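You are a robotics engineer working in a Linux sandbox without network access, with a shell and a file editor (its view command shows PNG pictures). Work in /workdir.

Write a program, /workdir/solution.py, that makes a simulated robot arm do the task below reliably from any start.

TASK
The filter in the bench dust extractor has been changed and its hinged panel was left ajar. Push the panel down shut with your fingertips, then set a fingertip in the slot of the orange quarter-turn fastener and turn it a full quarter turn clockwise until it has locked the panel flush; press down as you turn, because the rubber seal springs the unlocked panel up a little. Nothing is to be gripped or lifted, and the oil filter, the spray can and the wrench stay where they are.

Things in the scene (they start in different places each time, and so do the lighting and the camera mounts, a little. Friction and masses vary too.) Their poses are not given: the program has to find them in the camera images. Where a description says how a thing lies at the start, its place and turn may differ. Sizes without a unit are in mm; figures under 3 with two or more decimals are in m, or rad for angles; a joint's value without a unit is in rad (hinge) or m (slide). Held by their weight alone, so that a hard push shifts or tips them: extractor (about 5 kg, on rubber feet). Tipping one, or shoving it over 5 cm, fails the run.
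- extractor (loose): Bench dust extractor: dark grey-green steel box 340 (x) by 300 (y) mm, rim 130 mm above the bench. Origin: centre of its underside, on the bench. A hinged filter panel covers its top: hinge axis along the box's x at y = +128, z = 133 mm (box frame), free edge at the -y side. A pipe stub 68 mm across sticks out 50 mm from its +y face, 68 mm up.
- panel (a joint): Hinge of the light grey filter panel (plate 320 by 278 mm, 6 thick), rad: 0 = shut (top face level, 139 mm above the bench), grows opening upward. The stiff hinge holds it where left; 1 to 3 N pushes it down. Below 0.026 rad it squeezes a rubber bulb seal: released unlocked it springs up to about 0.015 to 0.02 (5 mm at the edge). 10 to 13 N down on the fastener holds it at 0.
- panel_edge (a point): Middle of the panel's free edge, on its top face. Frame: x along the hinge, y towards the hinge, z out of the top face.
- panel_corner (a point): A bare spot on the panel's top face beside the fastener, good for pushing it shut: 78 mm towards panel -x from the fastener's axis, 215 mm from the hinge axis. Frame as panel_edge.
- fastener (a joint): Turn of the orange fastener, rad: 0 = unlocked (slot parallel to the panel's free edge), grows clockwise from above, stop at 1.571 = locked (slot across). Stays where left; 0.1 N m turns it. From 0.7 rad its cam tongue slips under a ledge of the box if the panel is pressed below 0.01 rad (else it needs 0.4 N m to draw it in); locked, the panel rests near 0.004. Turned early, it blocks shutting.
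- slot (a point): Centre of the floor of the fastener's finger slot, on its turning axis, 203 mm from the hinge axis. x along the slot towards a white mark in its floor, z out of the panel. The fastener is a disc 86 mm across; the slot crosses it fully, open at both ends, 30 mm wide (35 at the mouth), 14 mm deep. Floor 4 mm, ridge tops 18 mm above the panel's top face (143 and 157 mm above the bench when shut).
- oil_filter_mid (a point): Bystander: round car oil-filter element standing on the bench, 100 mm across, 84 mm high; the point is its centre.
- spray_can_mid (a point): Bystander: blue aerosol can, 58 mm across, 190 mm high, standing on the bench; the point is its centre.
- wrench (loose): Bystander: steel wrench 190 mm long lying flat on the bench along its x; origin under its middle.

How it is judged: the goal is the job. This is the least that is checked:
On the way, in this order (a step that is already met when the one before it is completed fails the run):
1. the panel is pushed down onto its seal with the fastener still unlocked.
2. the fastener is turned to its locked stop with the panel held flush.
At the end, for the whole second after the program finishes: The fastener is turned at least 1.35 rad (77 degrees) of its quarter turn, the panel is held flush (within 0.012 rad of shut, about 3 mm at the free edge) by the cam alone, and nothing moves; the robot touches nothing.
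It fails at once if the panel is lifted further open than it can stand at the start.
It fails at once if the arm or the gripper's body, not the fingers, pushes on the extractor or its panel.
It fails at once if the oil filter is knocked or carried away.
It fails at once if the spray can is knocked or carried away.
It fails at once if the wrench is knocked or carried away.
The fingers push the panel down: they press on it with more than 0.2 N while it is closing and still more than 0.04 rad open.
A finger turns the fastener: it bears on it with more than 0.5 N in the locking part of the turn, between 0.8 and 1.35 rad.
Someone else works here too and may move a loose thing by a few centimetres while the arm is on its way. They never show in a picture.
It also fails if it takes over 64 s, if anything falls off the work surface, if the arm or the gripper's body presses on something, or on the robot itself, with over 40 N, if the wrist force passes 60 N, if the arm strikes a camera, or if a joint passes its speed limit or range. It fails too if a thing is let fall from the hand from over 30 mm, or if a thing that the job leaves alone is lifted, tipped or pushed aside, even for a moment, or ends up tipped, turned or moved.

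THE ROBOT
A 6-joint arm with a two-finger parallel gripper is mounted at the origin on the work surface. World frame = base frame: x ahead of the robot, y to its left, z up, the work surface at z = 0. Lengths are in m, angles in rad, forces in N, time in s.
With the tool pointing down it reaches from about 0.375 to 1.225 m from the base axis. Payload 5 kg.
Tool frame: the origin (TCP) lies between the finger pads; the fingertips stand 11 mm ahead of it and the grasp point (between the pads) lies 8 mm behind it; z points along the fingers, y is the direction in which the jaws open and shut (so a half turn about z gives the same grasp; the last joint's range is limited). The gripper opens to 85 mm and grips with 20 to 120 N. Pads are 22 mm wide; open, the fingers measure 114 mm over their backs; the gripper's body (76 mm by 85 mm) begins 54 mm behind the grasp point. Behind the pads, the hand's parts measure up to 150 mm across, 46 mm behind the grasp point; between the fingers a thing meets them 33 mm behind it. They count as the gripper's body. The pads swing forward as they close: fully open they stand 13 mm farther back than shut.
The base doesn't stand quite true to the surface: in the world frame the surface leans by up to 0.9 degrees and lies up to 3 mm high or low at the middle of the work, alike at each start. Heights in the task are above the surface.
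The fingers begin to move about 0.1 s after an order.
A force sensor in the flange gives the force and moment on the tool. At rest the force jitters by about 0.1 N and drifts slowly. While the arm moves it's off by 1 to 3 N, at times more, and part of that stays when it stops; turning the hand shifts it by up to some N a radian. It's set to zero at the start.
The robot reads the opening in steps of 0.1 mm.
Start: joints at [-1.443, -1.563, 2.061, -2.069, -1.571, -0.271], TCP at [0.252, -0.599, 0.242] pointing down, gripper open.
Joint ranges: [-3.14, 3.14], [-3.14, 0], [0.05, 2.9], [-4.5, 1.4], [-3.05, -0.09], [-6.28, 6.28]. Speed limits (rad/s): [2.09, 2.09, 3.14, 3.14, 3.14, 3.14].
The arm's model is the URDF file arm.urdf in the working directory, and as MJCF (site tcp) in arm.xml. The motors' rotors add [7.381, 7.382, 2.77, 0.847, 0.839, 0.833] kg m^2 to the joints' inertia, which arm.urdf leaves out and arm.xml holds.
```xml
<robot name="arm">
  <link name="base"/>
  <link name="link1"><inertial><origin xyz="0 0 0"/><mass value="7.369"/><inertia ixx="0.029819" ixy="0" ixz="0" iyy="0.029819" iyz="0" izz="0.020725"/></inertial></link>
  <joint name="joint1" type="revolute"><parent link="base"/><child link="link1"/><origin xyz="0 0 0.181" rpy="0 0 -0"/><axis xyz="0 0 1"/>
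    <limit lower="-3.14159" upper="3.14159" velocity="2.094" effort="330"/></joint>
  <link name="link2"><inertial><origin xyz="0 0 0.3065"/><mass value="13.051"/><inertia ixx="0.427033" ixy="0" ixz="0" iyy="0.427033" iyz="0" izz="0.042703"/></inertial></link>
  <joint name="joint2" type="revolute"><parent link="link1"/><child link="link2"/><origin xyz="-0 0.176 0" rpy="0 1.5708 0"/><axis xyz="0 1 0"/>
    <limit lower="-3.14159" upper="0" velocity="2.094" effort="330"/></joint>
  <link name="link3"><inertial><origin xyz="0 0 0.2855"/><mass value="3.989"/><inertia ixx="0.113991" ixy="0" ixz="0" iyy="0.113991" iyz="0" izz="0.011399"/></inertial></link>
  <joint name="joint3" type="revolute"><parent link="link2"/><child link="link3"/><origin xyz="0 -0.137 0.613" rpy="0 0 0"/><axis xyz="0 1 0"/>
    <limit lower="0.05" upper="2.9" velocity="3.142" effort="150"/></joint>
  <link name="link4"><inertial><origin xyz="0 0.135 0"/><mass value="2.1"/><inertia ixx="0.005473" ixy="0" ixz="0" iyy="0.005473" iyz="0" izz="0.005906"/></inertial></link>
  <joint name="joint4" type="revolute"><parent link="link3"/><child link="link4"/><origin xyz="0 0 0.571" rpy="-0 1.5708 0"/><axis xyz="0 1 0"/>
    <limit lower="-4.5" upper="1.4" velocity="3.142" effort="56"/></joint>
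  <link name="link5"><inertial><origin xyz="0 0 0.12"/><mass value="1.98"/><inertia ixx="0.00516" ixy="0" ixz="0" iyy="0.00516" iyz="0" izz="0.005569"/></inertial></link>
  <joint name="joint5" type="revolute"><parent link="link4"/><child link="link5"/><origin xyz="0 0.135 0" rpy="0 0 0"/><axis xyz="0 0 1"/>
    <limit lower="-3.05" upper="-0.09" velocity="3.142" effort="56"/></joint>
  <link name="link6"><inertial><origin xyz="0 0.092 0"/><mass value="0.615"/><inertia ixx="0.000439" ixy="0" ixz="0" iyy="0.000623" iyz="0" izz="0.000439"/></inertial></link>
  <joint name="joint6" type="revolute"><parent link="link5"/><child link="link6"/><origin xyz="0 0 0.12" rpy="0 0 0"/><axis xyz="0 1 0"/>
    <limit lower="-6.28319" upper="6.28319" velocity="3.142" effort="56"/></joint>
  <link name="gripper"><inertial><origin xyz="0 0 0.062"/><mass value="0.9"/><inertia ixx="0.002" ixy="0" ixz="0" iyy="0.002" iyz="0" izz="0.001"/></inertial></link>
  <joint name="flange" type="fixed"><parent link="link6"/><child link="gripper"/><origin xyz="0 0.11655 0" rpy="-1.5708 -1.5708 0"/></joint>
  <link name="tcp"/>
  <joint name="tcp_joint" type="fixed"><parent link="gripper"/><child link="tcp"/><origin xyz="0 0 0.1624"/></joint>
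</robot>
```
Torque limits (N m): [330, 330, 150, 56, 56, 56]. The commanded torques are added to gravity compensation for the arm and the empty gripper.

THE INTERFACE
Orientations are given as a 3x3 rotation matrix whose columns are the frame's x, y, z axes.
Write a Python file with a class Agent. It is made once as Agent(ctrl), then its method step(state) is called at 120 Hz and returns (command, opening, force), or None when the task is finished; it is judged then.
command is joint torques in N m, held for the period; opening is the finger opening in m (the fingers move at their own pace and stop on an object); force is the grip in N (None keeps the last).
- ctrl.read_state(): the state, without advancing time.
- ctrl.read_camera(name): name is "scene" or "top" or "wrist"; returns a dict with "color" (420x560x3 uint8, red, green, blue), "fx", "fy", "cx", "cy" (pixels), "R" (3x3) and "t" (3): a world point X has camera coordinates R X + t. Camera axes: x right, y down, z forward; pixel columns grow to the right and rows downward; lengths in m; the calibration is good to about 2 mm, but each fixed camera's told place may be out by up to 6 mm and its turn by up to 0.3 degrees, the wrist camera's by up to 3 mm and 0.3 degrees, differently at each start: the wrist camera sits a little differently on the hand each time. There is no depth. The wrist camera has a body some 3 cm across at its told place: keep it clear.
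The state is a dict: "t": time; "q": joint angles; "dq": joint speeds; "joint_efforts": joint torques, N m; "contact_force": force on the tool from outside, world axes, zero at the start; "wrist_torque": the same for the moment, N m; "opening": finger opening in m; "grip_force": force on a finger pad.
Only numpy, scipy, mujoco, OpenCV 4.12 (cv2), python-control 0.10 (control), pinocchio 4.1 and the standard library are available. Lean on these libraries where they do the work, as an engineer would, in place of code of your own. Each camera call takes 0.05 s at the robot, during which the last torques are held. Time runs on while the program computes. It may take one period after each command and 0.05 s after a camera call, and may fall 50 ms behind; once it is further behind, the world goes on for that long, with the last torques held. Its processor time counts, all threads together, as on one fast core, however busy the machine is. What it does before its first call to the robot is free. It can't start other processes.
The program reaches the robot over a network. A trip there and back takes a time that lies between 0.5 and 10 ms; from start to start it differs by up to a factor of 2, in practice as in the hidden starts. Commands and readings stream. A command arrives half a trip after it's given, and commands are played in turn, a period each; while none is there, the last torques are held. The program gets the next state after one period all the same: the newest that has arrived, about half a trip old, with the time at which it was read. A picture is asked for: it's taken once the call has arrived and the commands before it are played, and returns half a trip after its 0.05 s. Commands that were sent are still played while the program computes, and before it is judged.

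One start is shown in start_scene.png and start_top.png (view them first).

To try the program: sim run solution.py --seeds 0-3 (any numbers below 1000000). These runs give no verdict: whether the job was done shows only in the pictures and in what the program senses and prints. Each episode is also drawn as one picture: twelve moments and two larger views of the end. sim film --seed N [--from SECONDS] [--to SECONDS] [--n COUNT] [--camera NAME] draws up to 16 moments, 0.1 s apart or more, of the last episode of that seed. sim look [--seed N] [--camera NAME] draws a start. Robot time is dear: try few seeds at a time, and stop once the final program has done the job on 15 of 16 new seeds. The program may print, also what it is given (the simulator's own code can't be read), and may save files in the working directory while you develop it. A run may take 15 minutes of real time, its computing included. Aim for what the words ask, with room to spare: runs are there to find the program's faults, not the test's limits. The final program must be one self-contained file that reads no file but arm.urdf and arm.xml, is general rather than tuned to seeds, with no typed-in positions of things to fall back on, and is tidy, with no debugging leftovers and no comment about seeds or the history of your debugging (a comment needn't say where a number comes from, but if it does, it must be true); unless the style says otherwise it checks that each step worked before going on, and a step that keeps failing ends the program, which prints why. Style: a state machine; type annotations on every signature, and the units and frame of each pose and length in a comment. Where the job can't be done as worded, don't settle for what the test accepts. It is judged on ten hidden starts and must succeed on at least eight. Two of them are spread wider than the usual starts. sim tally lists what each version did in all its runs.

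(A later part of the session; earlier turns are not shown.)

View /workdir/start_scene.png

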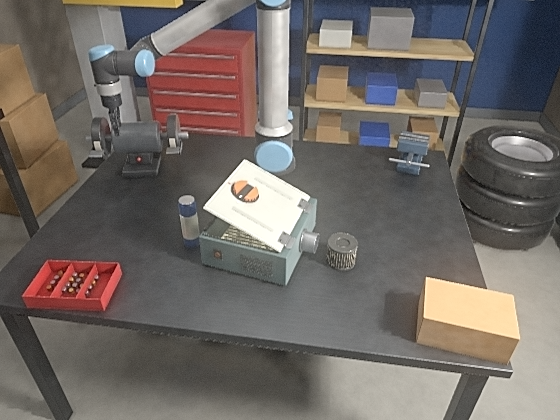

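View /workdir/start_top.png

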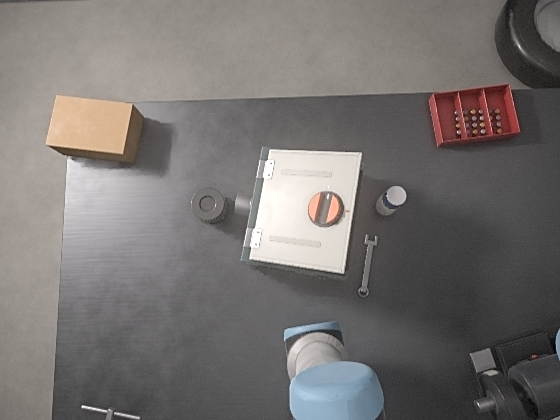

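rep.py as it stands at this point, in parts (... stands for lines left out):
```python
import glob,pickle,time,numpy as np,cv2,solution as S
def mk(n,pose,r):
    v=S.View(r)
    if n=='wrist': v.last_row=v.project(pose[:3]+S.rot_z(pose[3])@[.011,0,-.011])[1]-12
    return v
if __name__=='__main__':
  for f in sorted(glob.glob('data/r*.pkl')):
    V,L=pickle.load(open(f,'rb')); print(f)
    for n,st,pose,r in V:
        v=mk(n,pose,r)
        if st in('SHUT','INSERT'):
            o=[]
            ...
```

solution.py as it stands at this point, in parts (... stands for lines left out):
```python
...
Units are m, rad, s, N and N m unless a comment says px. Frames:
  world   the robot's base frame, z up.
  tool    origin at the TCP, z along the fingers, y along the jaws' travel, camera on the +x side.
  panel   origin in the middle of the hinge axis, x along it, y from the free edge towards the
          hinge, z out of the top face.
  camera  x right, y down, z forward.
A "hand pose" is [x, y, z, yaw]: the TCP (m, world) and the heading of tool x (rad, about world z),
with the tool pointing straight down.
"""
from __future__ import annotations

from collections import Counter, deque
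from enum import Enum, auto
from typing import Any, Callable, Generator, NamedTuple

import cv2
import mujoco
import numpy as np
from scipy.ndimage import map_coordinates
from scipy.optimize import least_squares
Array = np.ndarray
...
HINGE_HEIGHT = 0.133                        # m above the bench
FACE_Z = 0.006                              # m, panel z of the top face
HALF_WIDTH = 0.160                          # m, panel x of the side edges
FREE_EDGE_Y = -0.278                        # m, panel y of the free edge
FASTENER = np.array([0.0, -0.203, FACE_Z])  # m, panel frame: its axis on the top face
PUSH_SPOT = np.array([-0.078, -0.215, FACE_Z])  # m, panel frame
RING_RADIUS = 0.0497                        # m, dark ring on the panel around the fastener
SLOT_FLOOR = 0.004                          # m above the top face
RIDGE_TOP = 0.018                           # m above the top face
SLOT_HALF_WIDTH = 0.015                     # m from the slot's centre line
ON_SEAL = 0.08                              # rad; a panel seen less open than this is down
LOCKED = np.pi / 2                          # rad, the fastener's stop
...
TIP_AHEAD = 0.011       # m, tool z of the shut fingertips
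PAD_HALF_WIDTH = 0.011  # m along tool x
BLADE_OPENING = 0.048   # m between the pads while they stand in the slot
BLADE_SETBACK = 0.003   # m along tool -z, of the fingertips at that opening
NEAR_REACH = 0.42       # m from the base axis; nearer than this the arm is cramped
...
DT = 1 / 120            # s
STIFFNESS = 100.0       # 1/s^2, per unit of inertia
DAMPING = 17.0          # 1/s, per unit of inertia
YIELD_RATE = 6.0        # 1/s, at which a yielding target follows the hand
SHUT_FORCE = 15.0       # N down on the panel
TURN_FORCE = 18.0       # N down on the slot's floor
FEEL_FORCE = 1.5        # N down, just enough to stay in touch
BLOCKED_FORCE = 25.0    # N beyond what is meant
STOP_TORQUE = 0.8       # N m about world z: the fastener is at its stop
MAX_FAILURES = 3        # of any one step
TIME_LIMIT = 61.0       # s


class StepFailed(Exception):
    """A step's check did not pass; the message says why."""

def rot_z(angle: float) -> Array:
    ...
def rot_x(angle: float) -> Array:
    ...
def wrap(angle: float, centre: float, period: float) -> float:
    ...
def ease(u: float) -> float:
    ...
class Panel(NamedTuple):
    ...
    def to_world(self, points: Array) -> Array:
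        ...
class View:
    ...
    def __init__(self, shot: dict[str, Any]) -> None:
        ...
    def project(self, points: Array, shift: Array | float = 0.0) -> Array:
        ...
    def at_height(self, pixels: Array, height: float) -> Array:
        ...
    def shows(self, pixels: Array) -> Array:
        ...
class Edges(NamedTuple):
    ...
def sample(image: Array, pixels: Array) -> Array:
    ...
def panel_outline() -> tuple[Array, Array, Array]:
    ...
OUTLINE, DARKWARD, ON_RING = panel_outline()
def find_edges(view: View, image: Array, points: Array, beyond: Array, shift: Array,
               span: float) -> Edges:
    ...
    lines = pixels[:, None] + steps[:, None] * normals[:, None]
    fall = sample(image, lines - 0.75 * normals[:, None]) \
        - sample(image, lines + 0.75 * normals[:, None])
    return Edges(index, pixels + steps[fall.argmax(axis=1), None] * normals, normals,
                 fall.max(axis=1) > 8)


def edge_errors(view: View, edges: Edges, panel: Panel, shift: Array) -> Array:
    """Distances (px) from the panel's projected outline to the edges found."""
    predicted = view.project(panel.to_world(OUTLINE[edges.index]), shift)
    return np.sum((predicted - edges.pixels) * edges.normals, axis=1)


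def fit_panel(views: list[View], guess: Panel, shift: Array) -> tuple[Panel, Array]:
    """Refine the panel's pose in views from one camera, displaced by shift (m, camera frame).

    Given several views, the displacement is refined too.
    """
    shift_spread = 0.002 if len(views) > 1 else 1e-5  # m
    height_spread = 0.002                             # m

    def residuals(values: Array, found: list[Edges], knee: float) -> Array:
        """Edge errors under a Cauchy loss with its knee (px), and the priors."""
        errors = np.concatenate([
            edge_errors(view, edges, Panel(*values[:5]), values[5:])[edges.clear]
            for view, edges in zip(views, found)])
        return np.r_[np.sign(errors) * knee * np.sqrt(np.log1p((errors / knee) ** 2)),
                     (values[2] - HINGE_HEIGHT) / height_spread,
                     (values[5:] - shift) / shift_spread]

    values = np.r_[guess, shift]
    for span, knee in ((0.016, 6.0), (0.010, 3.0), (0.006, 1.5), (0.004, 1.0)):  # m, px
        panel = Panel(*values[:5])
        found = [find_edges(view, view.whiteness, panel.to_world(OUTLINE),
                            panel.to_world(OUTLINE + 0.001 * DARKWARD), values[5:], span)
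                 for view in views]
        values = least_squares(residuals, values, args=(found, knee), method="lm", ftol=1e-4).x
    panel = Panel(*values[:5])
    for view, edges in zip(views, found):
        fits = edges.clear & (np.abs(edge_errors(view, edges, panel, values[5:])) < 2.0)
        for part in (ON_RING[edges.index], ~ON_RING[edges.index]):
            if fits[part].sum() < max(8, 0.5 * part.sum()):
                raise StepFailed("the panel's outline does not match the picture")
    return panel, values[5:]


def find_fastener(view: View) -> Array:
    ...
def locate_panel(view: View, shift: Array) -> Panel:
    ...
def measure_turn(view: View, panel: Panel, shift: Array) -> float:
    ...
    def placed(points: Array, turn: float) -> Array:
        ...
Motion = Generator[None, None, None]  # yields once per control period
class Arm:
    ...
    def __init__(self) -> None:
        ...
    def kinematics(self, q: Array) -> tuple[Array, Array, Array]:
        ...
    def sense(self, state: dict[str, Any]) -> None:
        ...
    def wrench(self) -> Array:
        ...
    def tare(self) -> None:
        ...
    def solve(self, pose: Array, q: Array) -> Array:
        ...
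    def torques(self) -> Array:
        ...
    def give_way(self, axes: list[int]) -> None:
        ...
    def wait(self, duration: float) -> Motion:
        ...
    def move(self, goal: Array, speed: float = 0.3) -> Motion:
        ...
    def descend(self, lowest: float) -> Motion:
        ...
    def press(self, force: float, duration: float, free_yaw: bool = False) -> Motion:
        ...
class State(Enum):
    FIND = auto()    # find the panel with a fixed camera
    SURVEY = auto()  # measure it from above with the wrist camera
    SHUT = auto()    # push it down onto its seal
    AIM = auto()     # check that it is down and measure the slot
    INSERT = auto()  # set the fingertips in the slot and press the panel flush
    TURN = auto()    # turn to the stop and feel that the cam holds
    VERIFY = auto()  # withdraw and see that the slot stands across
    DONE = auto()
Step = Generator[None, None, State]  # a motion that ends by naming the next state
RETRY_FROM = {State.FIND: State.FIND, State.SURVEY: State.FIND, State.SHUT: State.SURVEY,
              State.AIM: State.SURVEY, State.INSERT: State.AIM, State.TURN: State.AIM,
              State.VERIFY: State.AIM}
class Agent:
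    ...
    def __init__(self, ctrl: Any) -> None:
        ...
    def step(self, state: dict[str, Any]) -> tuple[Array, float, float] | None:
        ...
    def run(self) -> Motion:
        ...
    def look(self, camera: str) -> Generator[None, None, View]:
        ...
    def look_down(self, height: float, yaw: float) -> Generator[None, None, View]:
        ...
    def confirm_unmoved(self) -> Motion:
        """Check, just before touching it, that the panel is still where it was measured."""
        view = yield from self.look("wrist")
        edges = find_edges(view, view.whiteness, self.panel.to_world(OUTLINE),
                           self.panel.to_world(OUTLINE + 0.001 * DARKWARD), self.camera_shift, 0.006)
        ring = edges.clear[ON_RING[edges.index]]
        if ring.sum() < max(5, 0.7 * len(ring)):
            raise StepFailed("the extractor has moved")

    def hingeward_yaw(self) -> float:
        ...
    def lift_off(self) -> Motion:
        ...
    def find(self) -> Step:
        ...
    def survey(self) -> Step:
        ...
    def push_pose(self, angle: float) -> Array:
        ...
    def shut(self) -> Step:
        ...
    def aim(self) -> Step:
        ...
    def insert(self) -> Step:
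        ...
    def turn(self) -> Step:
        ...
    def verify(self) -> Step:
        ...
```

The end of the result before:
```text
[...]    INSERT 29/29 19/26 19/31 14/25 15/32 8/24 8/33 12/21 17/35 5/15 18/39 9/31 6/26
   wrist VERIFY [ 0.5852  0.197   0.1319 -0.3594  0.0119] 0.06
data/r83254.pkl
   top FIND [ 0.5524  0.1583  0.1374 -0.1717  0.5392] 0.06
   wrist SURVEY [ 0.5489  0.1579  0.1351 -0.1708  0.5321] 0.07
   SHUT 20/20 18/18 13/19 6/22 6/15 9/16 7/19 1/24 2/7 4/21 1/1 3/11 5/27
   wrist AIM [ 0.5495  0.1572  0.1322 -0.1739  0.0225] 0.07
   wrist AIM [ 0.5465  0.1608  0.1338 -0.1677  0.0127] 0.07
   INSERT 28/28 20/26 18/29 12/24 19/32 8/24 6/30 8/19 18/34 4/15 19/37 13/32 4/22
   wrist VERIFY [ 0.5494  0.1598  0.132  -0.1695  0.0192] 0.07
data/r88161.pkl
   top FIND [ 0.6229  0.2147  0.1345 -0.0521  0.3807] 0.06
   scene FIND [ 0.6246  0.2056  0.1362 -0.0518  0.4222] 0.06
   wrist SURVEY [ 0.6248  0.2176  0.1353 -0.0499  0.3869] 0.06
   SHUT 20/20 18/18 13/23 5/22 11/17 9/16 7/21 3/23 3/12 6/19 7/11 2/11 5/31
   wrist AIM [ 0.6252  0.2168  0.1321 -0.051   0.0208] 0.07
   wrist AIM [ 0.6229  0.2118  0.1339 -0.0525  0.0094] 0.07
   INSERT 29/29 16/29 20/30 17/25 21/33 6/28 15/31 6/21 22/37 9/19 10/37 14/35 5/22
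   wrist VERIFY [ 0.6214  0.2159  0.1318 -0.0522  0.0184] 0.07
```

```bash
cd /workdir; sed -i 's/max(5, 0.7 \* len(ring))/max(5, 0.75 * len(ring))/' solution.py; cat solution.py tail.txt > dbg.py; for s in 106 112 115 100; do sim run dbg.py --seeds $s; done
cat dbg.py - > fault.py <<'E'
NEAR_REACH=2.0
_B=Agent
class Agent(_B):
    n=0;m=0
    def shut(s):
        s.n+=1
        if s.n==1: s.panel=s.panel._replace(x=s.panel.x+.02,y=s.panel.y+.015)
        return (yield from super().shut())
    def confirm_unmoved(s):
        yield from super().confirm_unmoved()
        if s.state is State.INSERT:
            s.m+=1
            if s.m==1: yield from s.arm.move(s.arm.target+np.r_[rot_z(s.arm.target[3])@[.018,0,0],0])
E
sim run fault.py --seeds 123
```

```text
seed 106: ran (35.98 s, 0.11 s of it while the program computed)
  peaks (forces smoothed over 0.04 s; joint_speed as a share of its limit): {'wrist_N': 21.8, 'joint_speed': 0.69}
  printed:
    data/r14317.pkl
    1.7 SURVEY [ 0.5255  0.022   0.1346 -0.2327  0.4547] [ 0.4841 -0.1529  0.2292] [0. 0. 0.] 0.0000 0.000
    4.7 SHUT [ 0.5249  0.0252  0.136  -0.2334  0.4665] [ 0.4836 -0.1486  0.2326] [0. 0. 0.] 0.0000 0.000
    14.2 AIM [ 0.5249  0.0252  0.136  -0.2334  0.    ] [ 0.4779 -0.1723  0.142 ] [0. 0. 0.] 0.1401 0.000
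    19.0 INSERT [ 0.5251  0.0231  0.1335 -0.2355  0.0147] [ 0.4778 -0.1742  0.1425] [-0.1  0.9  0.8] 0.1401 0.110
    24.3 TURN [ 0.5251  0.0231  0.1335 -0.2355  0.0147] [ 0.4778 -0.1742  0.1425] [-0.1  0.9  0.8] 0.1401 0.110
    32.8 VERIFY [ 0.5251  0.0231  0.1335 -0.2355  0.0147] [ 0.4778 -0.1742  0.1425] [-0.1  0.9  0.8] 0.1401 0.110
    Panel shut and locked: the fastener stands at 1.57 rad.
    34.7 DONE [ 0.5246  0.0235  0.1324 -0.2327  0.0196] [ 0.4778 -0.1738  0.1424] [-0.1  0.9  0.8] 0.1401 1.571
seed 106 drawn, picture: /workdir/pics/film_9_106.png
1 run
seed 112: ran (35.62 s, 0.07 s of it while the program computed)
  peaks (forces smoothed over 0.04 s; joint_speed as a share of its limit): {'wrist_N': 19.44, 'joint_speed': 0.69}
  printed:
    data/r63016.pkl
    1.7 SURVEY [ 0.7054  0.1238  0.1356 -1.099   0.3201] [0.5354 0.0371 0.2052] [0. 0. 0.] 0.0000 0.000
    5.0 SHUT [ 0.7038  0.1159  0.1359 -1.1013  0.3415] [0.5351 0.0303 0.2096] [0. 0. 0.] 0.0000 0.000
    14.0 AIM [ 0.7038  0.1159  0.1359 -1.1013  0.    ] [0.5228 0.0241 0.1419] [0. 0. 0.] 0.1407 0.000
    18.8 INSERT [ 0.7017  0.1166  0.1334 -1.1022  0.0197] [0.5207 0.025  0.1434] [-1.7  1.1  0.7] 0.1407 0.204
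    24.0 TURN [ 0.7017  0.1166  0.1334 -1.1022  0.0197] [0.5207 0.025  0.1434] [-1.7  1.1  0.7] 0.1407 0.204
    32.4 VERIFY [ 0.7017  0.1166  0.1334 -1.1022  0.0197] [0.5207 0.025  0.1434] [-1.7  1.1  0.7] 0.1407 0.204
    Panel shut and locked: the fastener stands at 1.57 rad.
    34.3 DONE [ 0.7019  0.1167  0.1318 -1.1017  0.0252] [0.521  0.025  0.1429] [-1.7  1.1  0.7] 0.1407 1.572
seed 112 drawn, picture: /workdir/pics/film_10_112.png
1 run
seed 115: ran (36.23 s, 0.12 s of it while the program computed)
  peaks (forces smoothed over 0.04 s; joint_speed as a share of its limit): {'wrist_N': 19.31, 'joint_speed': 0.67}
  printed:
    data/r33058.pkl
    1.7 SURVEY [0.4307 0.1678 0.1344 0.6711 0.4383] [0.5434 0.0258 0.2259] [0. 0. 0.] 0.0000 0.000
    5.3 SHUT [0.4339 0.1676 0.1336 0.6734 0.4432] [0.5467 0.0262 0.226 ] [0. 0. 0.] 0.0000 0.000
    14.8 AIM [0.4339 0.1676 0.1336 0.6734 0.    ] [0.5605 0.0089 0.1396] [0. 0. 0.] 0.1402 0.000
    19.6 INSERT [0.4372 0.1653 0.1321 0.6723 0.0139] [0.5636 0.0066 0.1409] [ 0.2  2.6 -0.2] 0.1402 0.209
    24.7 TURN [0.4372 0.1653 0.1321 0.6723 0.0139] [0.5636 0.0066 0.1409] [ 0.2  2.6 -0.2] 0.1402 0.209
    33.0 VERIFY [0.4372 0.1653 0.1321 0.6723 0.0139] [0.5636 0.0066 0.1409] [ 0.2  2.6 -0.2] 0.1402 0.209
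    Panel shut and locked: the fastener stands at 1.57 rad.
    34.9 DONE [0.4366 0.1648 0.1316 0.6742 0.0156] [0.5632 0.0063 0.1407] [ 0.2  2.6 -0.2] 0.1402 1.570
seed 115 drawn, picture: /workdir/pics/film_11_115.png
1 run
seed 100: ran (36.7 s, 0.12 s of it while the program computed)
  peaks (forces smoothed over 0.04 s; joint_speed as a share of its limit): {'wrist_N': 21.46, 'joint_speed': 0.69}
  printed:
    data/r77651.pkl
    1.7 SURVEY [ 0.5716  0.3091  0.1354 -0.1401  0.5249] [0.5475 0.1382 0.2423] [0. 0. 0.] 0.0000 0.000
    5.4 SHUT [ 0.574   0.3131  0.1362 -0.1455  0.5401] [0.5492 0.1439 0.2457] [0. 0. 0.] 0.0000 0.000
    15.3 AIM [ 0.574   0.3131  0.1362 -0.1455  0.    ] [0.5446 0.1122 0.1422] [0. 0. 0.] 0.1410 0.000
    20.1 INSERT [ 0.5737  0.3137  0.1339 -0.144   0.0164] [0.5446 0.1129 0.1432] [-0.4 -1.4  0.5] 0.1410 0.123
    25.2 TURN [ 0.5737  0.3137  0.1339 -0.144   0.0164] [0.5446 0.1129 0.1432] [-0.4 -1.4  0.5] 0.1410 0.123
    33.5 VERIFY [ 0.5737  0.3137  0.1339 -0.144   0.0164] [0.5446 0.1129 0.1432] [-0.4 -1.4  0.5] 0.1410 0.123
    Panel shut and locked: the fastener stands at 1.57 rad.
    35.4 DONE [ 0.5736  0.3139  0.1326 -0.144   0.021 ] [0.5445 0.1131 0.1428] [-0.4 -1.4  0.5] 0.1410 1.570
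seed 100 drawn, picture: /workdir/pics/film_12_100.png
1 run
seed 123: ran (50.1 s, 0.18 s of it while the program computed)
  peaks (forces smoothed over 0.04 s; joint_speed as a share of its limit): {'wrist_N': 21.7, 'joint_speed': 0.69}
  printed:
    data/r43684.pkl
    1.7 SURVEY [ 0.5881 -0.0086  0.1359 -0.5384  0.5172] [ 0.4991 -0.1575  0.2415] [0. 0. 0.] 0.0000 0.000
    4.5 SHUT [ 0.6023  0.0026  0.1357 -0.54    0.5229] [ 0.5134 -0.1457  0.2423] [0. 0. 0.] 0.0000 0.000
    SHUT failed: the extractor has moved.
    7.8 SURVEY [ 0.6023  0.0026  0.1357 -0.54    0.5229] [ 0.5134 -0.1457  0.2423] [0. 0. 0.] 0.0000 0.000
    9.4 SHUT [ 0.5824 -0.0127  0.1357 -0.5406  0.523 ] [ 0.4934 -0.1609  0.2423] [0. 0. 0.] 0.0000 0.000
    19.1 AIM [ 0.5824 -0.0127  0.1357 -0.5406  0.    ] [ 0.4779 -0.1867  0.1417] [0. 0. 0.] 0.1393 0.000
    23.8 INSERT [ 0.582  -0.0137  0.1334 -0.5406  0.0168] [ 0.4776 -0.1877  0.1428] [0.3 0.3 0.5] 0.1393 0.057
    INSERT failed: the fingertips landed on the fastener's ridges.
    28.7 AIM [ 0.582  -0.0137  0.1334 -0.5406  0.0168] [ 0.4776 -0.1877  0.1428] [0.3 0.3 0.5] 0.1393 0.057
    33.4 INSERT [ 0.5819 -0.0137  0.1335 -0.5404  0.0161] [ 0.4776 -0.1876  0.1427] [0.3 0.2 0.6] 0.1393 0.054
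    38.6 TURN [ 0.5819 -0.0137  0.1335 -0.5404  0.0161] [ 0.4776 -0.1876  0.1427] [0.3 0.2 0.6] 0.1393 0.054
    46.9 VERIFY [ 0.5819 -0.0137  0.1335 -0.5404  0.0161] [ 0.4776 -0.1876  0.1427] [0.3 0.2 0.6] 0.1393 0.054
    Panel shut and locked: the fastener stands at 1.57 rad.
    48.8 DONE [ 0.5822 -0.0136  0.132  -0.5404  0.0208] [ 0.4778 -0.1875  0.1422] [0.3 0.2 0.6] 0.1393 1.573
seed 123 drawn, picture: /workdir/pics/film_13_123.png
1 run
```

```bash
cd /workdir; python - <<'E'
import glob,pickle,os,numpy as np,cv2
ims=[]
for f in sorted(glob.glob('data/r*.pkl'),key=os.path.getmtime):
    V,L=pickle.load(open(f,'rb')); T=L[L[:,1]==6]; I=L[L[:,1]==5]
    full=T[T[:,16]>17.99]; light=T[abs(T[:,16]-1.5)<1e-6]; off=T[T[:,16]==0]
    first=I[(I[:,16]>1.3)&(I[:,16]<2)]
    print(f,'unlocked-vs-pressed %.1f  locked rise %.1f  z range in turn %.2f  Fz min %.1f  Mz max %.2f  lift drag %.1f'%(1e3*(first[-1,4]-full[-1,4]),1e3*(light[-1,4]-full[-1,4]),1e3*np.ptp(full[:,4]),full[:,12].min(),T[:,15].max(),off[:,12].min()))
    ims.append(np.vstack([[v for v in V if v[1]=='SURVEY'][0][3]['color'],V[-1][3]['color']])[...,::-1])
ims=[cv2.resize(i,None,fx=.6,fy=.6) for i in ims]
cv2.imwrite('m1.png',np.vstack([np.hstack(ims[:5]),np.hstack(ims[5:10])]))
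E
awk 'length>100{print FNR": "length}' solution.py; sed -n '/^class Agent/,$p' solution.py; sim tally
```

View /workdir/m1.png

```text
data/r49273.pkl unlocked-vs-pressed 2.9  locked rise 1.3  z range in turn 0.10  Fz min 16.5  Mz max 0.98  lift drag -5.1
data/r88161.pkl unlocked-vs-pressed 2.5  locked rise 1.3  z range in turn 0.10  Fz min 16.7  Mz max 0.82  lift drag -2.1
data/r63483.pkl unlocked-vs-pressed 2.2  locked rise 1.3  z range in turn 0.11  Fz min 16.6  Mz max 0.91  lift drag -2.0
data/r27974.pkl unlocked-vs-pressed 2.2  locked rise 1.4  z range in turn 0.11  Fz min 16.7  Mz max 0.98  lift drag -0.9
data/r83254.pkl unlocked-vs-pressed 2.1  locked rise 1.4  z range in turn 0.13  Fz min 16.3  Mz max 0.93  lift drag -1.3
data/r14317.pkl unlocked-vs-pressed 2.0  locked rise 1.4  z range in turn 0.15  Fz min 17.2  Mz max 0.95  lift drag -1.6
data/r63016.pkl unlocked-vs-pressed 1.9  locked rise 1.3  z range in turn 0.07  Fz min 16.5  Mz max 1.01  lift drag -1.7
data/r33058.pkl unlocked-vs-pressed 2.3  locked rise 1.3  z range in turn 0.07  Fz min 16.4  Mz max 1.03  lift drag -1.2
data/r77651.pkl unlocked-vs-pressed 2.3  locked rise 1.3  z range in turn 0.12  Fz min 16.8  Mz max 0.83  lift drag -0.8
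data/r43684.pkl unlocked-vs-pressed 2.0  locked rise 1.3  z range in turn 0.10  Fz min 17.3  Mz max 0.82  lift drag -1.3
496: 101
class Agent:
    """The task's state machine."""

    def __init__(self, ctrl: Any) -> None:
        cv2.setNumThreads(1)
        self.ctrl = ctrl
        self.arm = Arm()
        self.panel: Panel | None = None
        self.camera_shift = np.zeros(3)  # m, camera frame: wrist camera's true less its told place
        self.flush_z: float | None = None  # m, world z of the top face pressed shut, by touch
        self.slot_turn = 0.0             # rad, the fastener's turn when last seen
        self.lookout = np.zeros(4)       # hand pose above the start, out of the cameras' way
        self.state = State.FIND
        self.machine = self.run()

    def step(self, state: dict[str, Any]) -> tuple[Array, float, float] | None:
        """One control period: joint torques (N m), finger opening (m) and grip (N)."""
        self.arm.sense(state)
        if state["t"] > TIME_LIMIT:
            print(f"Giving up: out of time in {self.state.name}.")
            return None
        try:
            next(self.machine)
        except StopIteration:
            return None
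        return self.arm.torques(), self.arm.opening, 60.0

    def run(self) -> Motion:
        """Run the states; after a failed check, back off and try again from an earlier one."""
        steps: dict[State, Callable[[], Step]] = {
            State.FIND: self.find, State.SURVEY: self.survey, State.SHUT: self.shut,
            State.AIM: self.aim, State.INSERT: self.insert, State.TURN: self.turn,
            State.VERIFY: self.verify}
        failures: Counter[State] = Counter()
        self.lookout = self.arm.target + [0, 0, 0.22, 0]
        while self.state is not State.DONE:
            try:
                self.state = yield from steps[self.state]()
            except StepFailed as reason:
                print(f"{self.state.name} failed: {reason}.")
                failures[self.state] += 1
                if self.state in (State.SHUT, State.INSERT, State.TURN):
                    yield from self.lift_off()
                if failures[self.state] == MAX_FAILURES:
                    print(f"Giving up: {self.state.name} keeps failing: {reason}.")
                    return
                self.state = RETRY_FROM[self.state]
        print(f"Panel shut and locked: the fastener stands at {self.slot_turn:.2f} rad.")

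    def look(self, camera: str) -> Generator[None, None, View]:
        """Come to rest, clear of contact, zero the force sensor and take a picture."""
        yield from self.arm.wait(0.4)
        self.arm.tare()
        self.arm.coasting = True
        yield
        self.arm.coasting = False
        view = View(self.ctrl.read_camera(camera))
        if camera == "wrist":  # the fingers fill the picture below their tips
            pose = self.arm.pose
            tip = pose[:3] + rot_z(pose[3]) @ [PAD_HALF_WIDTH, 0, -TIP_AHEAD]  # m, world
            view.last_row = view.project(tip)[1] - 12
        return view

    def look_down(self, height: float, yaw: float) -> Generator[None, None, View]:
        """Picture the fastener with the TCP a height (m) above it, at a yaw (rad, world)."""
        place = self.panel.to_world(FASTENER) + rot_z(yaw) @ [-0.045, -0.015, height]  # m, world
        yield from self.arm.move(np.r_[place, yaw])
        return (yield from self.look("wrist"))

    def confirm_unmoved(self) -> Motion:
        """Check, just before touching it, that the panel is still where it was measured."""
        view = yield from self.look("wrist")
        edges = find_edges(view, view.whiteness, self.panel.to_world(OUTLINE),
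                           self.panel.to_world(OUTLINE + 0.001 * DARKWARD), self.camera_shift, 0.006)
        ring = edges.clear[ON_RING[edges.index]]
        if ring.sum() < max(5, 0.75 * len(ring)):
            raise StepFailed("the extractor has moved")

    def hingeward_yaw(self) -> float:
        """Hand yaw (rad, world) with tool x towards the hinge and room left to turn clockwise."""
        return wrap(self.panel.yaw + np.pi / 2, self.lookout[3] + np.pi, 2 * np.pi)

    def lift_off(self) -> Motion:
        """Take off any force and raise the fingertips straight up, clear of the fastener."""
        if self.arm.down_force > FEEL_FORCE:
            yield from self.arm.press(FEEL_FORCE, 0.5, free_yaw=True)
        self.arm.down_force = 0.0
        yield from self.arm.move(self.arm.target + [0, 0, 0.05, 0], speed=0.1)

    def find(self) -> Step:
        """Find the panel roughly, with the hand raised out of the way."""
        yield from self.arm.move(self.lookout)
        try:
            self.panel = locate_panel((yield from self.look("top")), np.zeros(3))
        except StepFailed:
            self.panel = locate_panel((yield from self.look("scene")), np.zeros(3))
        return State.SURVEY

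    def survey(self) -> Step:
        """Measure the panel from high enough to see it even if it has been moved."""
        self.arm.opening = 0.0
        view = yield from self.look_down(0.24, self.hingeward_yaw())
        self.panel = locate_panel(view, self.camera_shift)
        already_shut = self.flush_z is not None and self.panel.angle < ON_SEAL
        return State.AIM if already_shut else State.SHUT

    def push_pose(self, angle: float) -> Array:
        """Hand pose with the fingertips' edge on the push spot of the panel at angle (rad)."""
        spot = PUSH_SPOT  # m, panel frame; mirrored about the fastener if too near the base
        if np.linalg.norm(self.panel.to_world(spot)[:2]) < NEAR_REACH:
            spot = spot * [-1, 1, 1]
        yaw = self.hingeward_yaw()
        contact = self.panel._replace(angle=angle).to_world(spot)  # m, world
        return np.r_[contact + rot_z(yaw) @ [PAD_HALF_WIDTH, 0, TIP_AHEAD], yaw]

    def shut(self) -> Step:
        """Follow the panel's arc down with the shut fingertips and press it onto its seal."""
        arm = self.arm
        start = self.panel.angle + 0.14  # rad; the fingertips are 30 mm off the panel
        yield from arm.move(self.push_pose(start), speed=0.2)
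        yield from self.confirm_unmoved()
        ticks = round((1.5 + 4.0 * start) / DT)
        for tick in range(1, ticks + 1):
            arm.target = self.push_pose(start * (1 - ease(tick / ticks)))
            if np.linalg.norm(arm.wrench()[:3]) > BLOCKED_FORCE:
                raise StepFailed("something blocks the panel")
            yield
        yield from arm.press(SHUT_FORCE, 0.8)
        tip_z = arm.pose[2] - TIP_AHEAD  # m, world
        if arm.wrench()[2] < SHUT_FORCE / 2 or abs(tip_z - HINGE_HEIGHT - FACE_Z) > 0.011:
            raise StepFailed("the fingertips did not come to rest on a shut panel")
        self.flush_z = tip_z
        yield from self.lift_off()
        self.panel = self.panel._replace(angle=0.0)
        return State.AIM

    def aim(self) -> Step:
        """Measure the slot in two views half a turn apart, which cancel the camera's offset."""
        self.arm.opening = BLADE_OPENING
        yaw = self.hingeward_yaw()
        views = []
        for heading in sorted((yaw, yaw - np.pi), key=lambda h: abs(h - self.arm.target[3])):
            views.append((yield from self.look_down(0.15, heading)))
            self.panel = locate_panel(views[-1], self.camera_shift)
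        self.panel, self.camera_shift = fit_panel(views, self.panel, np.zeros(3))
        if np.linalg.norm(self.camera_shift[:2]) > 0.008:
            self.camera_shift = np.zeros(3)
            raise StepFailed("the extractor has moved between the two views")
        if self.panel.angle > ON_SEAL:
            raise StepFailed("the panel still stands open")
        self.slot_turn = float(np.mean([measure_turn(view, self.panel, self.camera_shift)
                                        for view in views]))
        return State.INSERT

    def insert(self) -> Step:
        """Lower the fingertips into the slot, either side of its axis, and press on its floor."""
        arm = self.arm
        x, y, _ = self.panel.to_world(FASTENER)                         # m, world
        seated = self.flush_z + SLOT_FLOOR + TIP_AHEAD - BLADE_SETBACK  # m, world z of the TCP
        yaw = wrap(self.panel.yaw + np.pi / 2 - self.slot_turn, arm.target[3] + 0.5, np.pi)
        yield from arm.move(np.array([x, y, seated + 0.032, yaw]), speed=0.15)
        yield from self.confirm_unmoved()
        yield from arm.descend(seated - 0.008)
        if arm.pose[2] > seated + 0.009:
            raise StepFailed("the fingertips landed on the fastener's ridges")
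        yield from arm.press(TURN_FORCE, 0.8)
        if abs(arm.pose[2] - seated) > 0.005 or arm.wrench()[2] < TURN_FORCE / 2:
            raise StepFailed("the fingertips do not hold the panel flush by the slot's floor")
        return State.TURN

    def turn(self) -> Step:
        """Turn clockwise, pressing down, until the stop is felt; then ease off."""
        arm = self.arm
        stop_yaw = arm.target[3] - (LOCKED - self.slot_turn)  # rad, world, but for the slot's play
        elapsed = 0.0
        while arm.wrench()[5] < STOP_TORQUE:
            to_go = arm.target[3] - stop_yaw  # rad
            if to_go < -0.4:
                raise StepFailed("the fastener's stop was not felt")
            if np.linalg.norm(arm.wrench()[:3] - [0, 0, TURN_FORCE]) > BLOCKED_FORCE:
                raise StepFailed("the fingertips jam in the slot")
            elapsed += DT
            arm.target[3] -= np.interp(to_go, [0, 0.3], [0.15, 0.6]) * ease(elapsed / 0.5) * DT
            arm.give_way([2])
            yield
        if arm.pose[3] - stop_yaw > 0.1:
            raise StepFailed("the fastener jams short of its stop")
        pressed = arm.pose[2]  # m, world z of the TCP
        yield from arm.press(TURN_FORCE, 0.1, free_yaw=True)
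        yield from arm.press(FEEL_FORCE, 0.8, free_yaw=True)
        yield from arm.move(arm.target + [0, 0, 0, 0.025])  # off the walls, within the slot's play
        yield from arm.press(FEEL_FORCE, 0.1)
        if arm.pose[2] - pressed > 0.0025:
            raise StepFailed("the panel springs up again: the cam does not hold it")
        yield from self.lift_off()
        return State.VERIFY

    def verify(self) -> Step:
        """See from above that the fastener has stayed at its stop."""
        view = yield from self.look_down(0.15, self.arm.target[3])
        self.panel = locate_panel(view, self.camera_shift)
        self.slot_turn = measure_turn(view, self.panel, self.camera_shift)
        if abs(self.slot_turn - LOCKED) > 0.1:
            raise StepFailed(f"the fastener stands at {self.slot_turn:.2f} rad, not at its stop")
        yield from self.arm.wait(0.5)
        return State.DONE
version 1, probe.py: 2 runs, on seeds 1-2; peak wrist force 62 N, highest fall 0 mm, largest shift of a thing to be left alone 0 mm
version 2, probe.py: 1 runs, on seeds 1; peak wrist force 1 N, highest fall 0 mm, largest shift of a thing to be left alone 0 mm
version 3, dbg.py: 1 runs, on seeds 1; peak wrist force 20 N, highest fall 0 mm, largest shift of a thing to be left alone 0 mm
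version 4, dbg.py: 4 runs, on seeds 2-5; peak wrist force 22 N, highest fall 0 mm, largest shift of a thing to be left alone 0 mm
version 5, dbg.py: 4 runs, on seeds 100,106,112,115; peak wrist force 22 N, highest fall 0 mm, largest shift of a thing to be left alone 0 mm
version 6, fault.py: 1 runs, on seeds 123; peak wrist force 22 N, highest fall 0 mm, largest shift of a thing to be left alone 0 mm
The program as it stands hasn't run.
```

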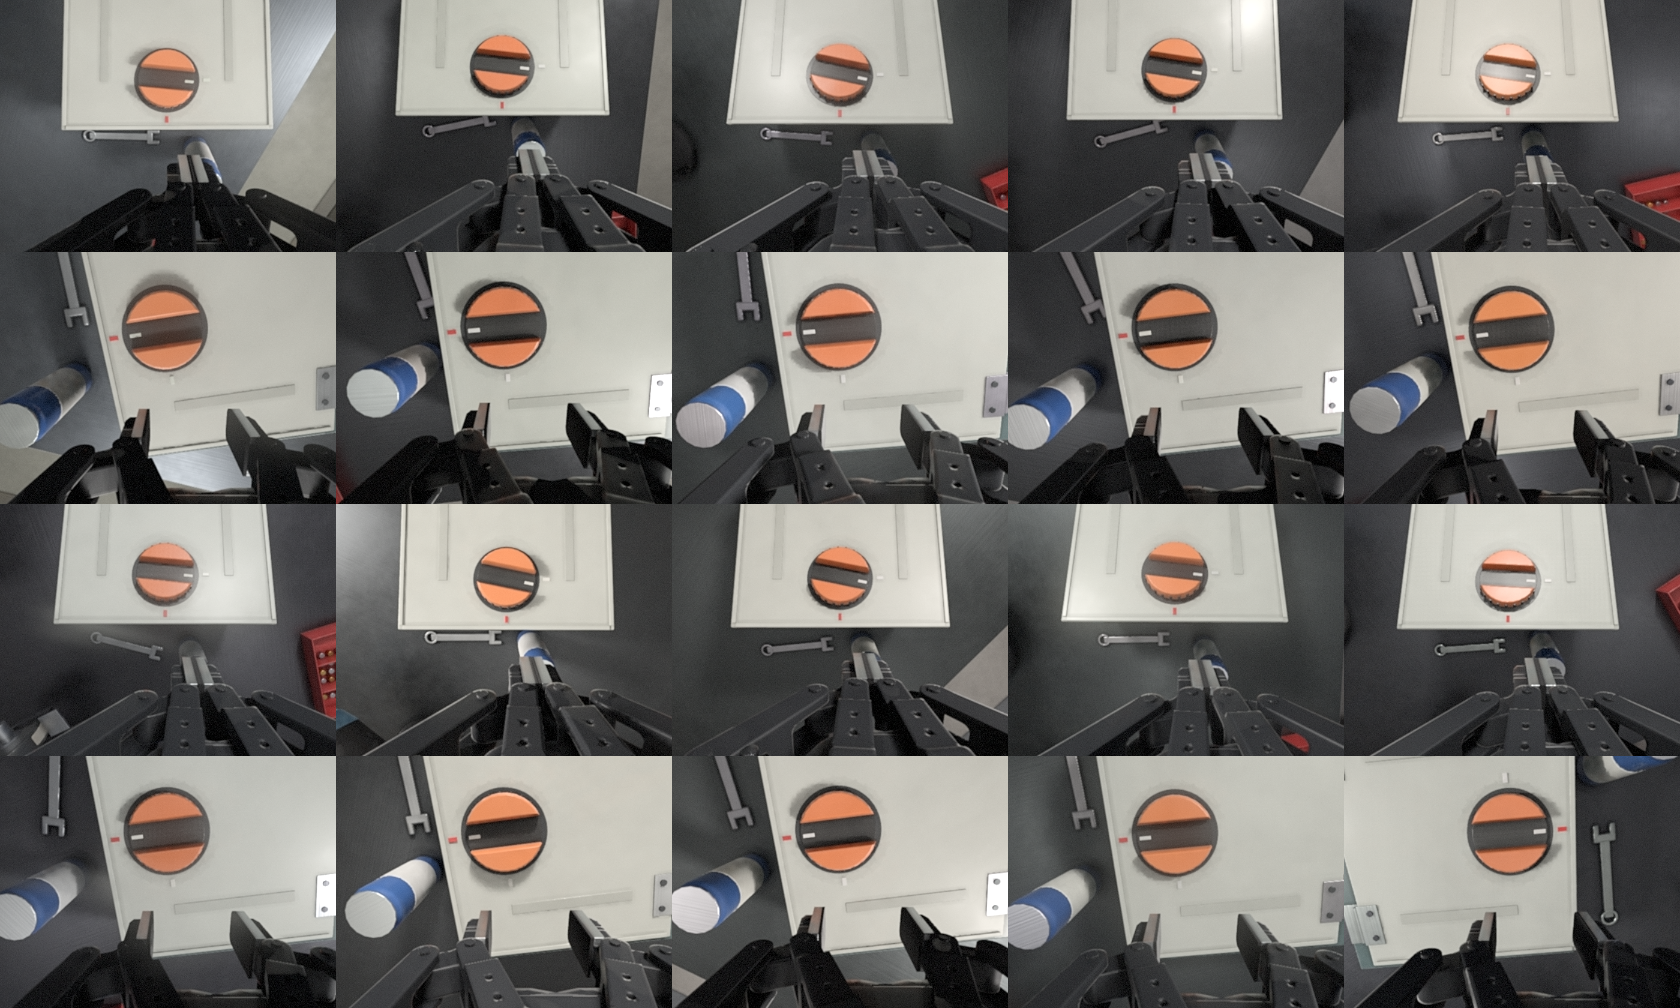

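```bash
cd /workdir; python - <<'E'
s=open('solution.py').read()
def rep(a,b):
    global s
    assert a in s,a
    s=s.replace(a,b)
rep("arm.pose[2] - pressed > 0.0025","arm.pose[2] - pressed > LOCKED_RISE")
rep("MAX_FAILURES = 3","LOCKED_RISE = 0.0018    # m along world z, at most, as the press eases off a locked panel\nMAX_FAILURES = 3")
a=s.index("        self.camera_shift = np.zeros(3)  # m, camera"); b=s.index("        self.state = State.FIND")
s=s[:a]+'''        self.camera_shift = np.zeros(3)    # m, camera frame: wrist camera's offset from as told
        self.flush_z: float | None = None  # m, world z of the top face pressed shut, by touch
        self.slot_turn = 0.0               # rad, the fastener's turn when last seen
        self.lookout = np.zeros(4)         # hand pose above the start, out of the cameras' way
        self.failures: Counter[State] = Counter()
'''+s[b:]
rep("        failures: Counter[State] = Counter()\n","")
rep(" failures[self.state]"," self.failures[self.state]")
rep("""        edges = find_edges(view, view.whiteness, self.panel.to_world(OUTLINE),
                           self.panel.to_world(OUTLINE + 0.001 * DARKWARD), self.camera_shift, 0.006)
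""","        edges = find_outline(view, self.panel, self.camera_shift, 0.006)\n")
rep("""        panel = Panel(*values[:5])
        found = [find_edges(view, view.whiteness, panel.to_world(OUTLINE),
                            panel.to_world(OUTLINE + 0.001 * DARKWARD), values[5:], span)
                 for view in views]
""","        found = [find_outline(view, Panel(*values[:5]), values[5:], span) for view in views]\n")
rep("def edge_errors(",'''def find_outline(view: View, panel: Panel, shift: Array, span: float) -> Edges:
    """Edges within span (m) of where the panel's outline should be."""
    return find_edges(view, view.whiteness, panel.to_world(OUTLINE),
                      panel.to_world(OUTLINE + 0.001 * DARKWARD), shift, span)


def edge_errors(''')
rep('with the tool pointing straight down.\n','with the tool pointing straight down. A "shift" is a camera\'s offset from its told place (m, camera\nframe).\n')
rep('''    def look_down(self, height: float, yaw: float) -> Generator[None, None, View]:
        """Picture the fastener with the TCP a height (m) above it, at a yaw (rad, world)."""
        place = self.panel.to_world(FASTENER) + rot_z(yaw) @ [-0.045, -0.015, height]  # m, world
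        yield from self.arm.move(np.r_[place, yaw])
''','''    def look_down(self, height: float, yaw: float,
                  aside: float = 0.0) -> Generator[None, None, View]:
        """Picture the fastener with the TCP a height (m) above it, at a yaw (rad, world).

        aside (m along tool -y) displaces the viewpoint.
        """
        offset = rot_z(yaw) @ [-0.045, aside - 0.015, height]  # m, world
        yield from self.arm.move(np.r_[self.panel.to_world(FASTENER) + offset, yaw])
''')
rep("        view = yield from self.look_down(0.24, self.hingeward_yaw())","        aside = (0.0, 0.09, -0.09)[self.failures[State.SURVEY]]  # m; a new viewpoint dodges glare\n        view = yield from self.look_down(0.24, self.hingeward_yaw(), aside)")
open('solution.py','w').write(s)
E
awk 'length>100{print FNR": "length}' solution.py; python rep.py | grep -ci "not"; sim run solution.py --seeds 2000-2003
```

```text
0
seed 2000: ran (35.94 s, 0.13 s of it while the program computed)
  peaks (forces smoothed over 0.04 s; joint_speed as a share of its limit): {'wrist_N': 20.81, 'joint_speed': 0.68}
  printed:
    Panel shut and locked: the fastener stands at 1.58 rad.
seed 2001: ran (36.51 s, 0.16 s of it while the program computed)
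  peaks (forces smoothed over 0.04 s; joint_speed as a share of its limit): {'wrist_N': 18.66, 'joint_speed': 0.66}
  printed:
    Panel shut and locked: the fastener stands at 1.56 rad.
seed 2002: ran (36.59 s, 0.14 s of it while the program computed)
  peaks (forces smoothed over 0.04 s; joint_speed as a share of its limit): {'wrist_N': 21.42, 'joint_speed': 0.69}
  printed:
    Panel shut and locked: the fastener stands at 1.57 rad.
seed 2003: ran (35.73 s, 0.13 s of it while the program computed)
  peaks (forces smoothed over 0.04 s; joint_speed as a share of its limit): {'wrist_N': 20.99, 'joint_speed': 0.68}
  printed:
    Panel shut and locked: the fastener stands at 1.53 rad.
seed 2000 drawn, picture: /workdir/pics/film_17_2000.png
seed 2001 drawn, picture: /workdir/pics/film_17_2001.png
seed 2002 drawn, picture: /workdir/pics/film_17_2002.png
seed 2003 drawn, picture: /workdir/pics/film_17_2003.png
4 run
```

```bash
cd /workdir; sim tally | tail -2; sim run solution.py --seeds 2004-2009
```

```text
version 6, fault.py: 1 runs, on seeds 123; peak wrist force 22 N, highest fall 0 mm, largest shift of a thing to be left alone 0 mm
version 7, solution.py as it stands: 4 runs, on seeds 2000-2003; peak wrist force 21 N, highest fall 0 mm, largest shift of a thing to be left alone 0 mm
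seed 2004: ran (35.22 s, 0.13 s of it while the program computed)
  peaks (forces smoothed over 0.04 s; joint_speed as a share of its limit): {'wrist_N': 21.4, 'joint_speed': 0.68}
  printed:
    Panel shut and locked: the fastener stands at 1.57 rad.
seed 2005: ran (35.72 s, 0.15 s of it while the program computed)
  peaks (forces smoothed over 0.04 s; joint_speed as a share of its limit): {'wrist_N': 20.26, 'joint_speed': 0.68}
  printed:
    Panel shut and locked: the fastener stands at 1.57 rad.
seed 2006: ran (36.83 s, 0.13 s of it while the program computed)
  peaks (forces smoothed over 0.04 s; joint_speed as a share of its limit): {'wrist_N': 20.72, 'joint_speed': 0.68}
  printed:
    Panel shut and locked: the fastener stands at 1.57 rad.
seed 2007: ran (36.8 s, 0.17 s of it while the program computed)
  peaks (forces smoothed over 0.04 s; joint_speed as a share of its limit): {'wrist_N': 19.7, 'joint_speed': 0.67}
  printed:
    Panel shut and locked: the fastener stands at 1.57 rad.
seed 2008: ran (35.74 s, 0.12 s of it while the program computed)
  peaks (forces smoothed over 0.04 s; joint_speed as a share of its limit): {'wrist_N': 20.72, 'joint_speed': 0.7}
  printed:
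    Panel shut and locked: the fastener stands at 1.57 rad.
seed 2009: ran (35.75 s, 0.06 s of it while the program computed)
  peaks (forces smoothed over 0.04 s; joint_speed as a share of its limit): {'wrist_N': 21.51, 'joint_speed': 0.69}
  printed:
    Panel shut and locked: the fastener stands at 1.57 rad.
seed 2004 drawn, picture: /workdir/pics/film_23_2004.png
seed 2005 drawn, picture: /workdir/pics/film_23_2005.png
seed 2006 drawn, picture: /workdir/pics/film_23_2006.png
seed 2007 drawn, picture: /workdir/pics/film_23_2007.png
seed 2008 drawn, picture: /workdir/pics/film_23_2008.png
seed 2009 drawn, picture: /workdir/pics/film_23_2009.png
6 run
```

```bash
cd /workdir; sim run solution.py --seeds 2010-2015; sim tally | tail -1; python - <<'E'
import glob,cv2,numpy as np
ims=[cv2.resize(cv2.imread(glob.glob(f'pics/film_*_{s}.png')[0])[675:],(500,188),interpolation=cv2.INTER_AREA) for s in range(2000,2016)]
cv2.imwrite('m1.png',np.vstack([np.hstack(ims[i:i+4]) for i in range(0,16,4)]))
E
```

View /workdir/m1.png

View /workdir/pics/film_17_2003.png

```text
seed 2010: ran (36.59 s, 0.13 s of it while the program computed)
  peaks (forces smoothed over 0.04 s; joint_speed as a share of its limit): {'wrist_N': 21.18, 'joint_speed': 0.69}
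  printed:
    Panel shut and locked: the fastener stands at 1.57 rad.
seed 2011: ran (35.62 s, 0.12 s of it while the program computed)
  peaks (forces smoothed over 0.04 s; joint_speed as a share of its limit): {'wrist_N': 21.19, 'joint_speed': 0.69}
  printed:
    Panel shut and locked: the fastener stands at 1.57 rad.
seed 2012: ran (35.5 s, 0.14 s of it while the program computed)
  peaks (forces smoothed over 0.04 s; joint_speed as a share of its limit): {'wrist_N': 20.94, 'joint_speed': 0.69}
  printed:
    Panel shut and locked: the fastener stands at 1.57 rad.
seed 2013: ran (35.82 s, 0.14 s of it while the program computed)
  peaks (forces smoothed over 0.04 s; joint_speed as a share of its limit): {'wrist_N': 20.41, 'joint_speed': 0.67}
  printed:
    Panel shut and locked: the fastener stands at 1.57 rad.
seed 2014: ran (36.13 s, 0.14 s of it while the program computed)
  peaks (forces smoothed over 0.04 s; joint_speed as a share of its limit): {'wrist_N': 20.91, 'joint_speed': 0.68}
  printed:
    Panel shut and locked: the fastener stands at 1.58 rad.
seed 2015: ran (36.84 s, 0.13 s of it while the program computed)
  peaks (forces smoothed over 0.04 s; joint_speed as a share of its limit): {'wrist_N': 19.53, 'joint_speed': 0.67}
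  printed:
    Panel shut and locked: the fastener stands at 1.57 rad.
seed 2010 drawn, picture: /workdir/pics/film_29_2010.png
seed 2011 drawn, picture: /workdir/pics/film_29_2011.png
seed 2012 drawn, picture: /workdir/pics/film_29_2012.png
seed 2013 drawn, picture: /workdir/pics/film_29_2013.png
seed 2014 drawn, picture: /workdir/pics/film_29_2014.png
seed 2015 drawn, picture: /workdir/pics/film_29_2015.png
6 run
version 7, solution.py as it stands: 16 runs, on seeds 2000-2015; peak wrist force 22 N, highest fall 0 mm, largest shift of a thing to be left alone 0 mm
```

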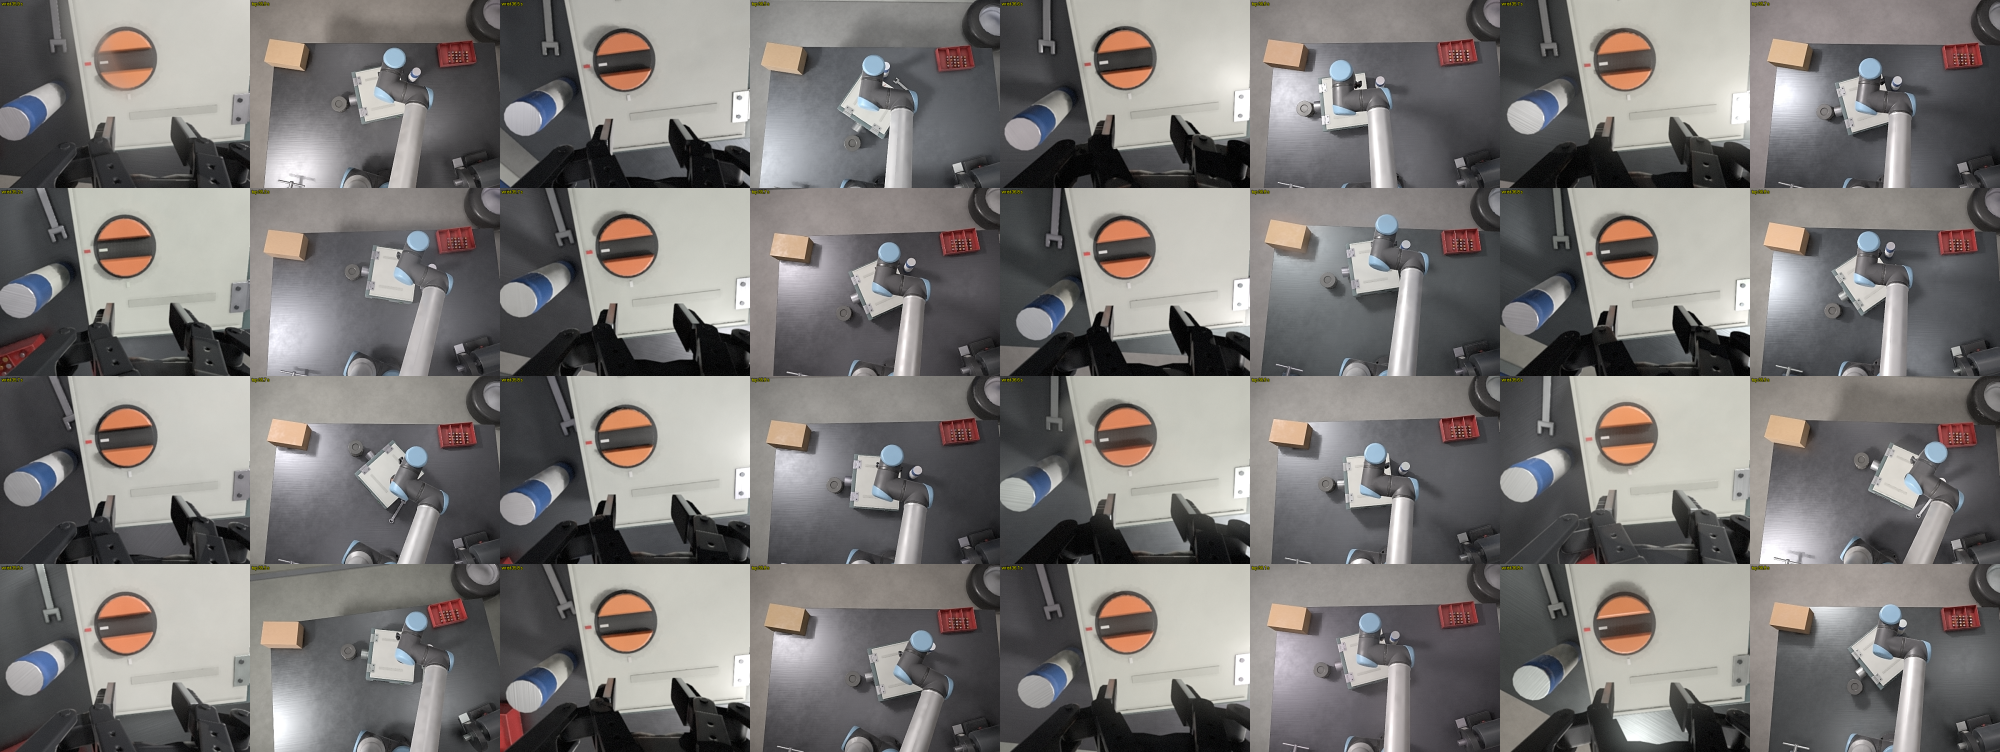

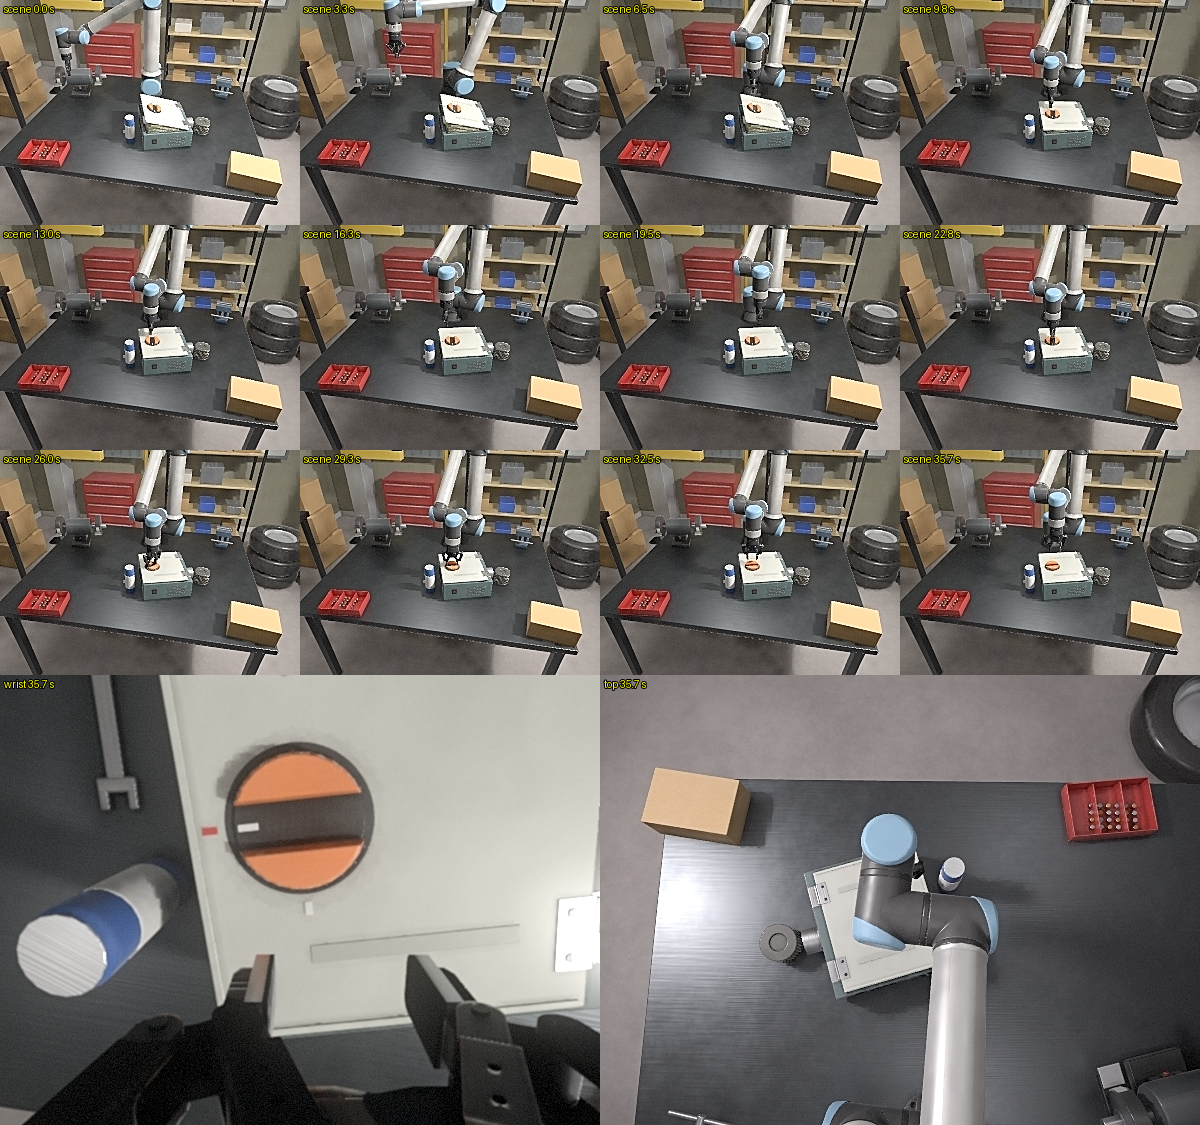

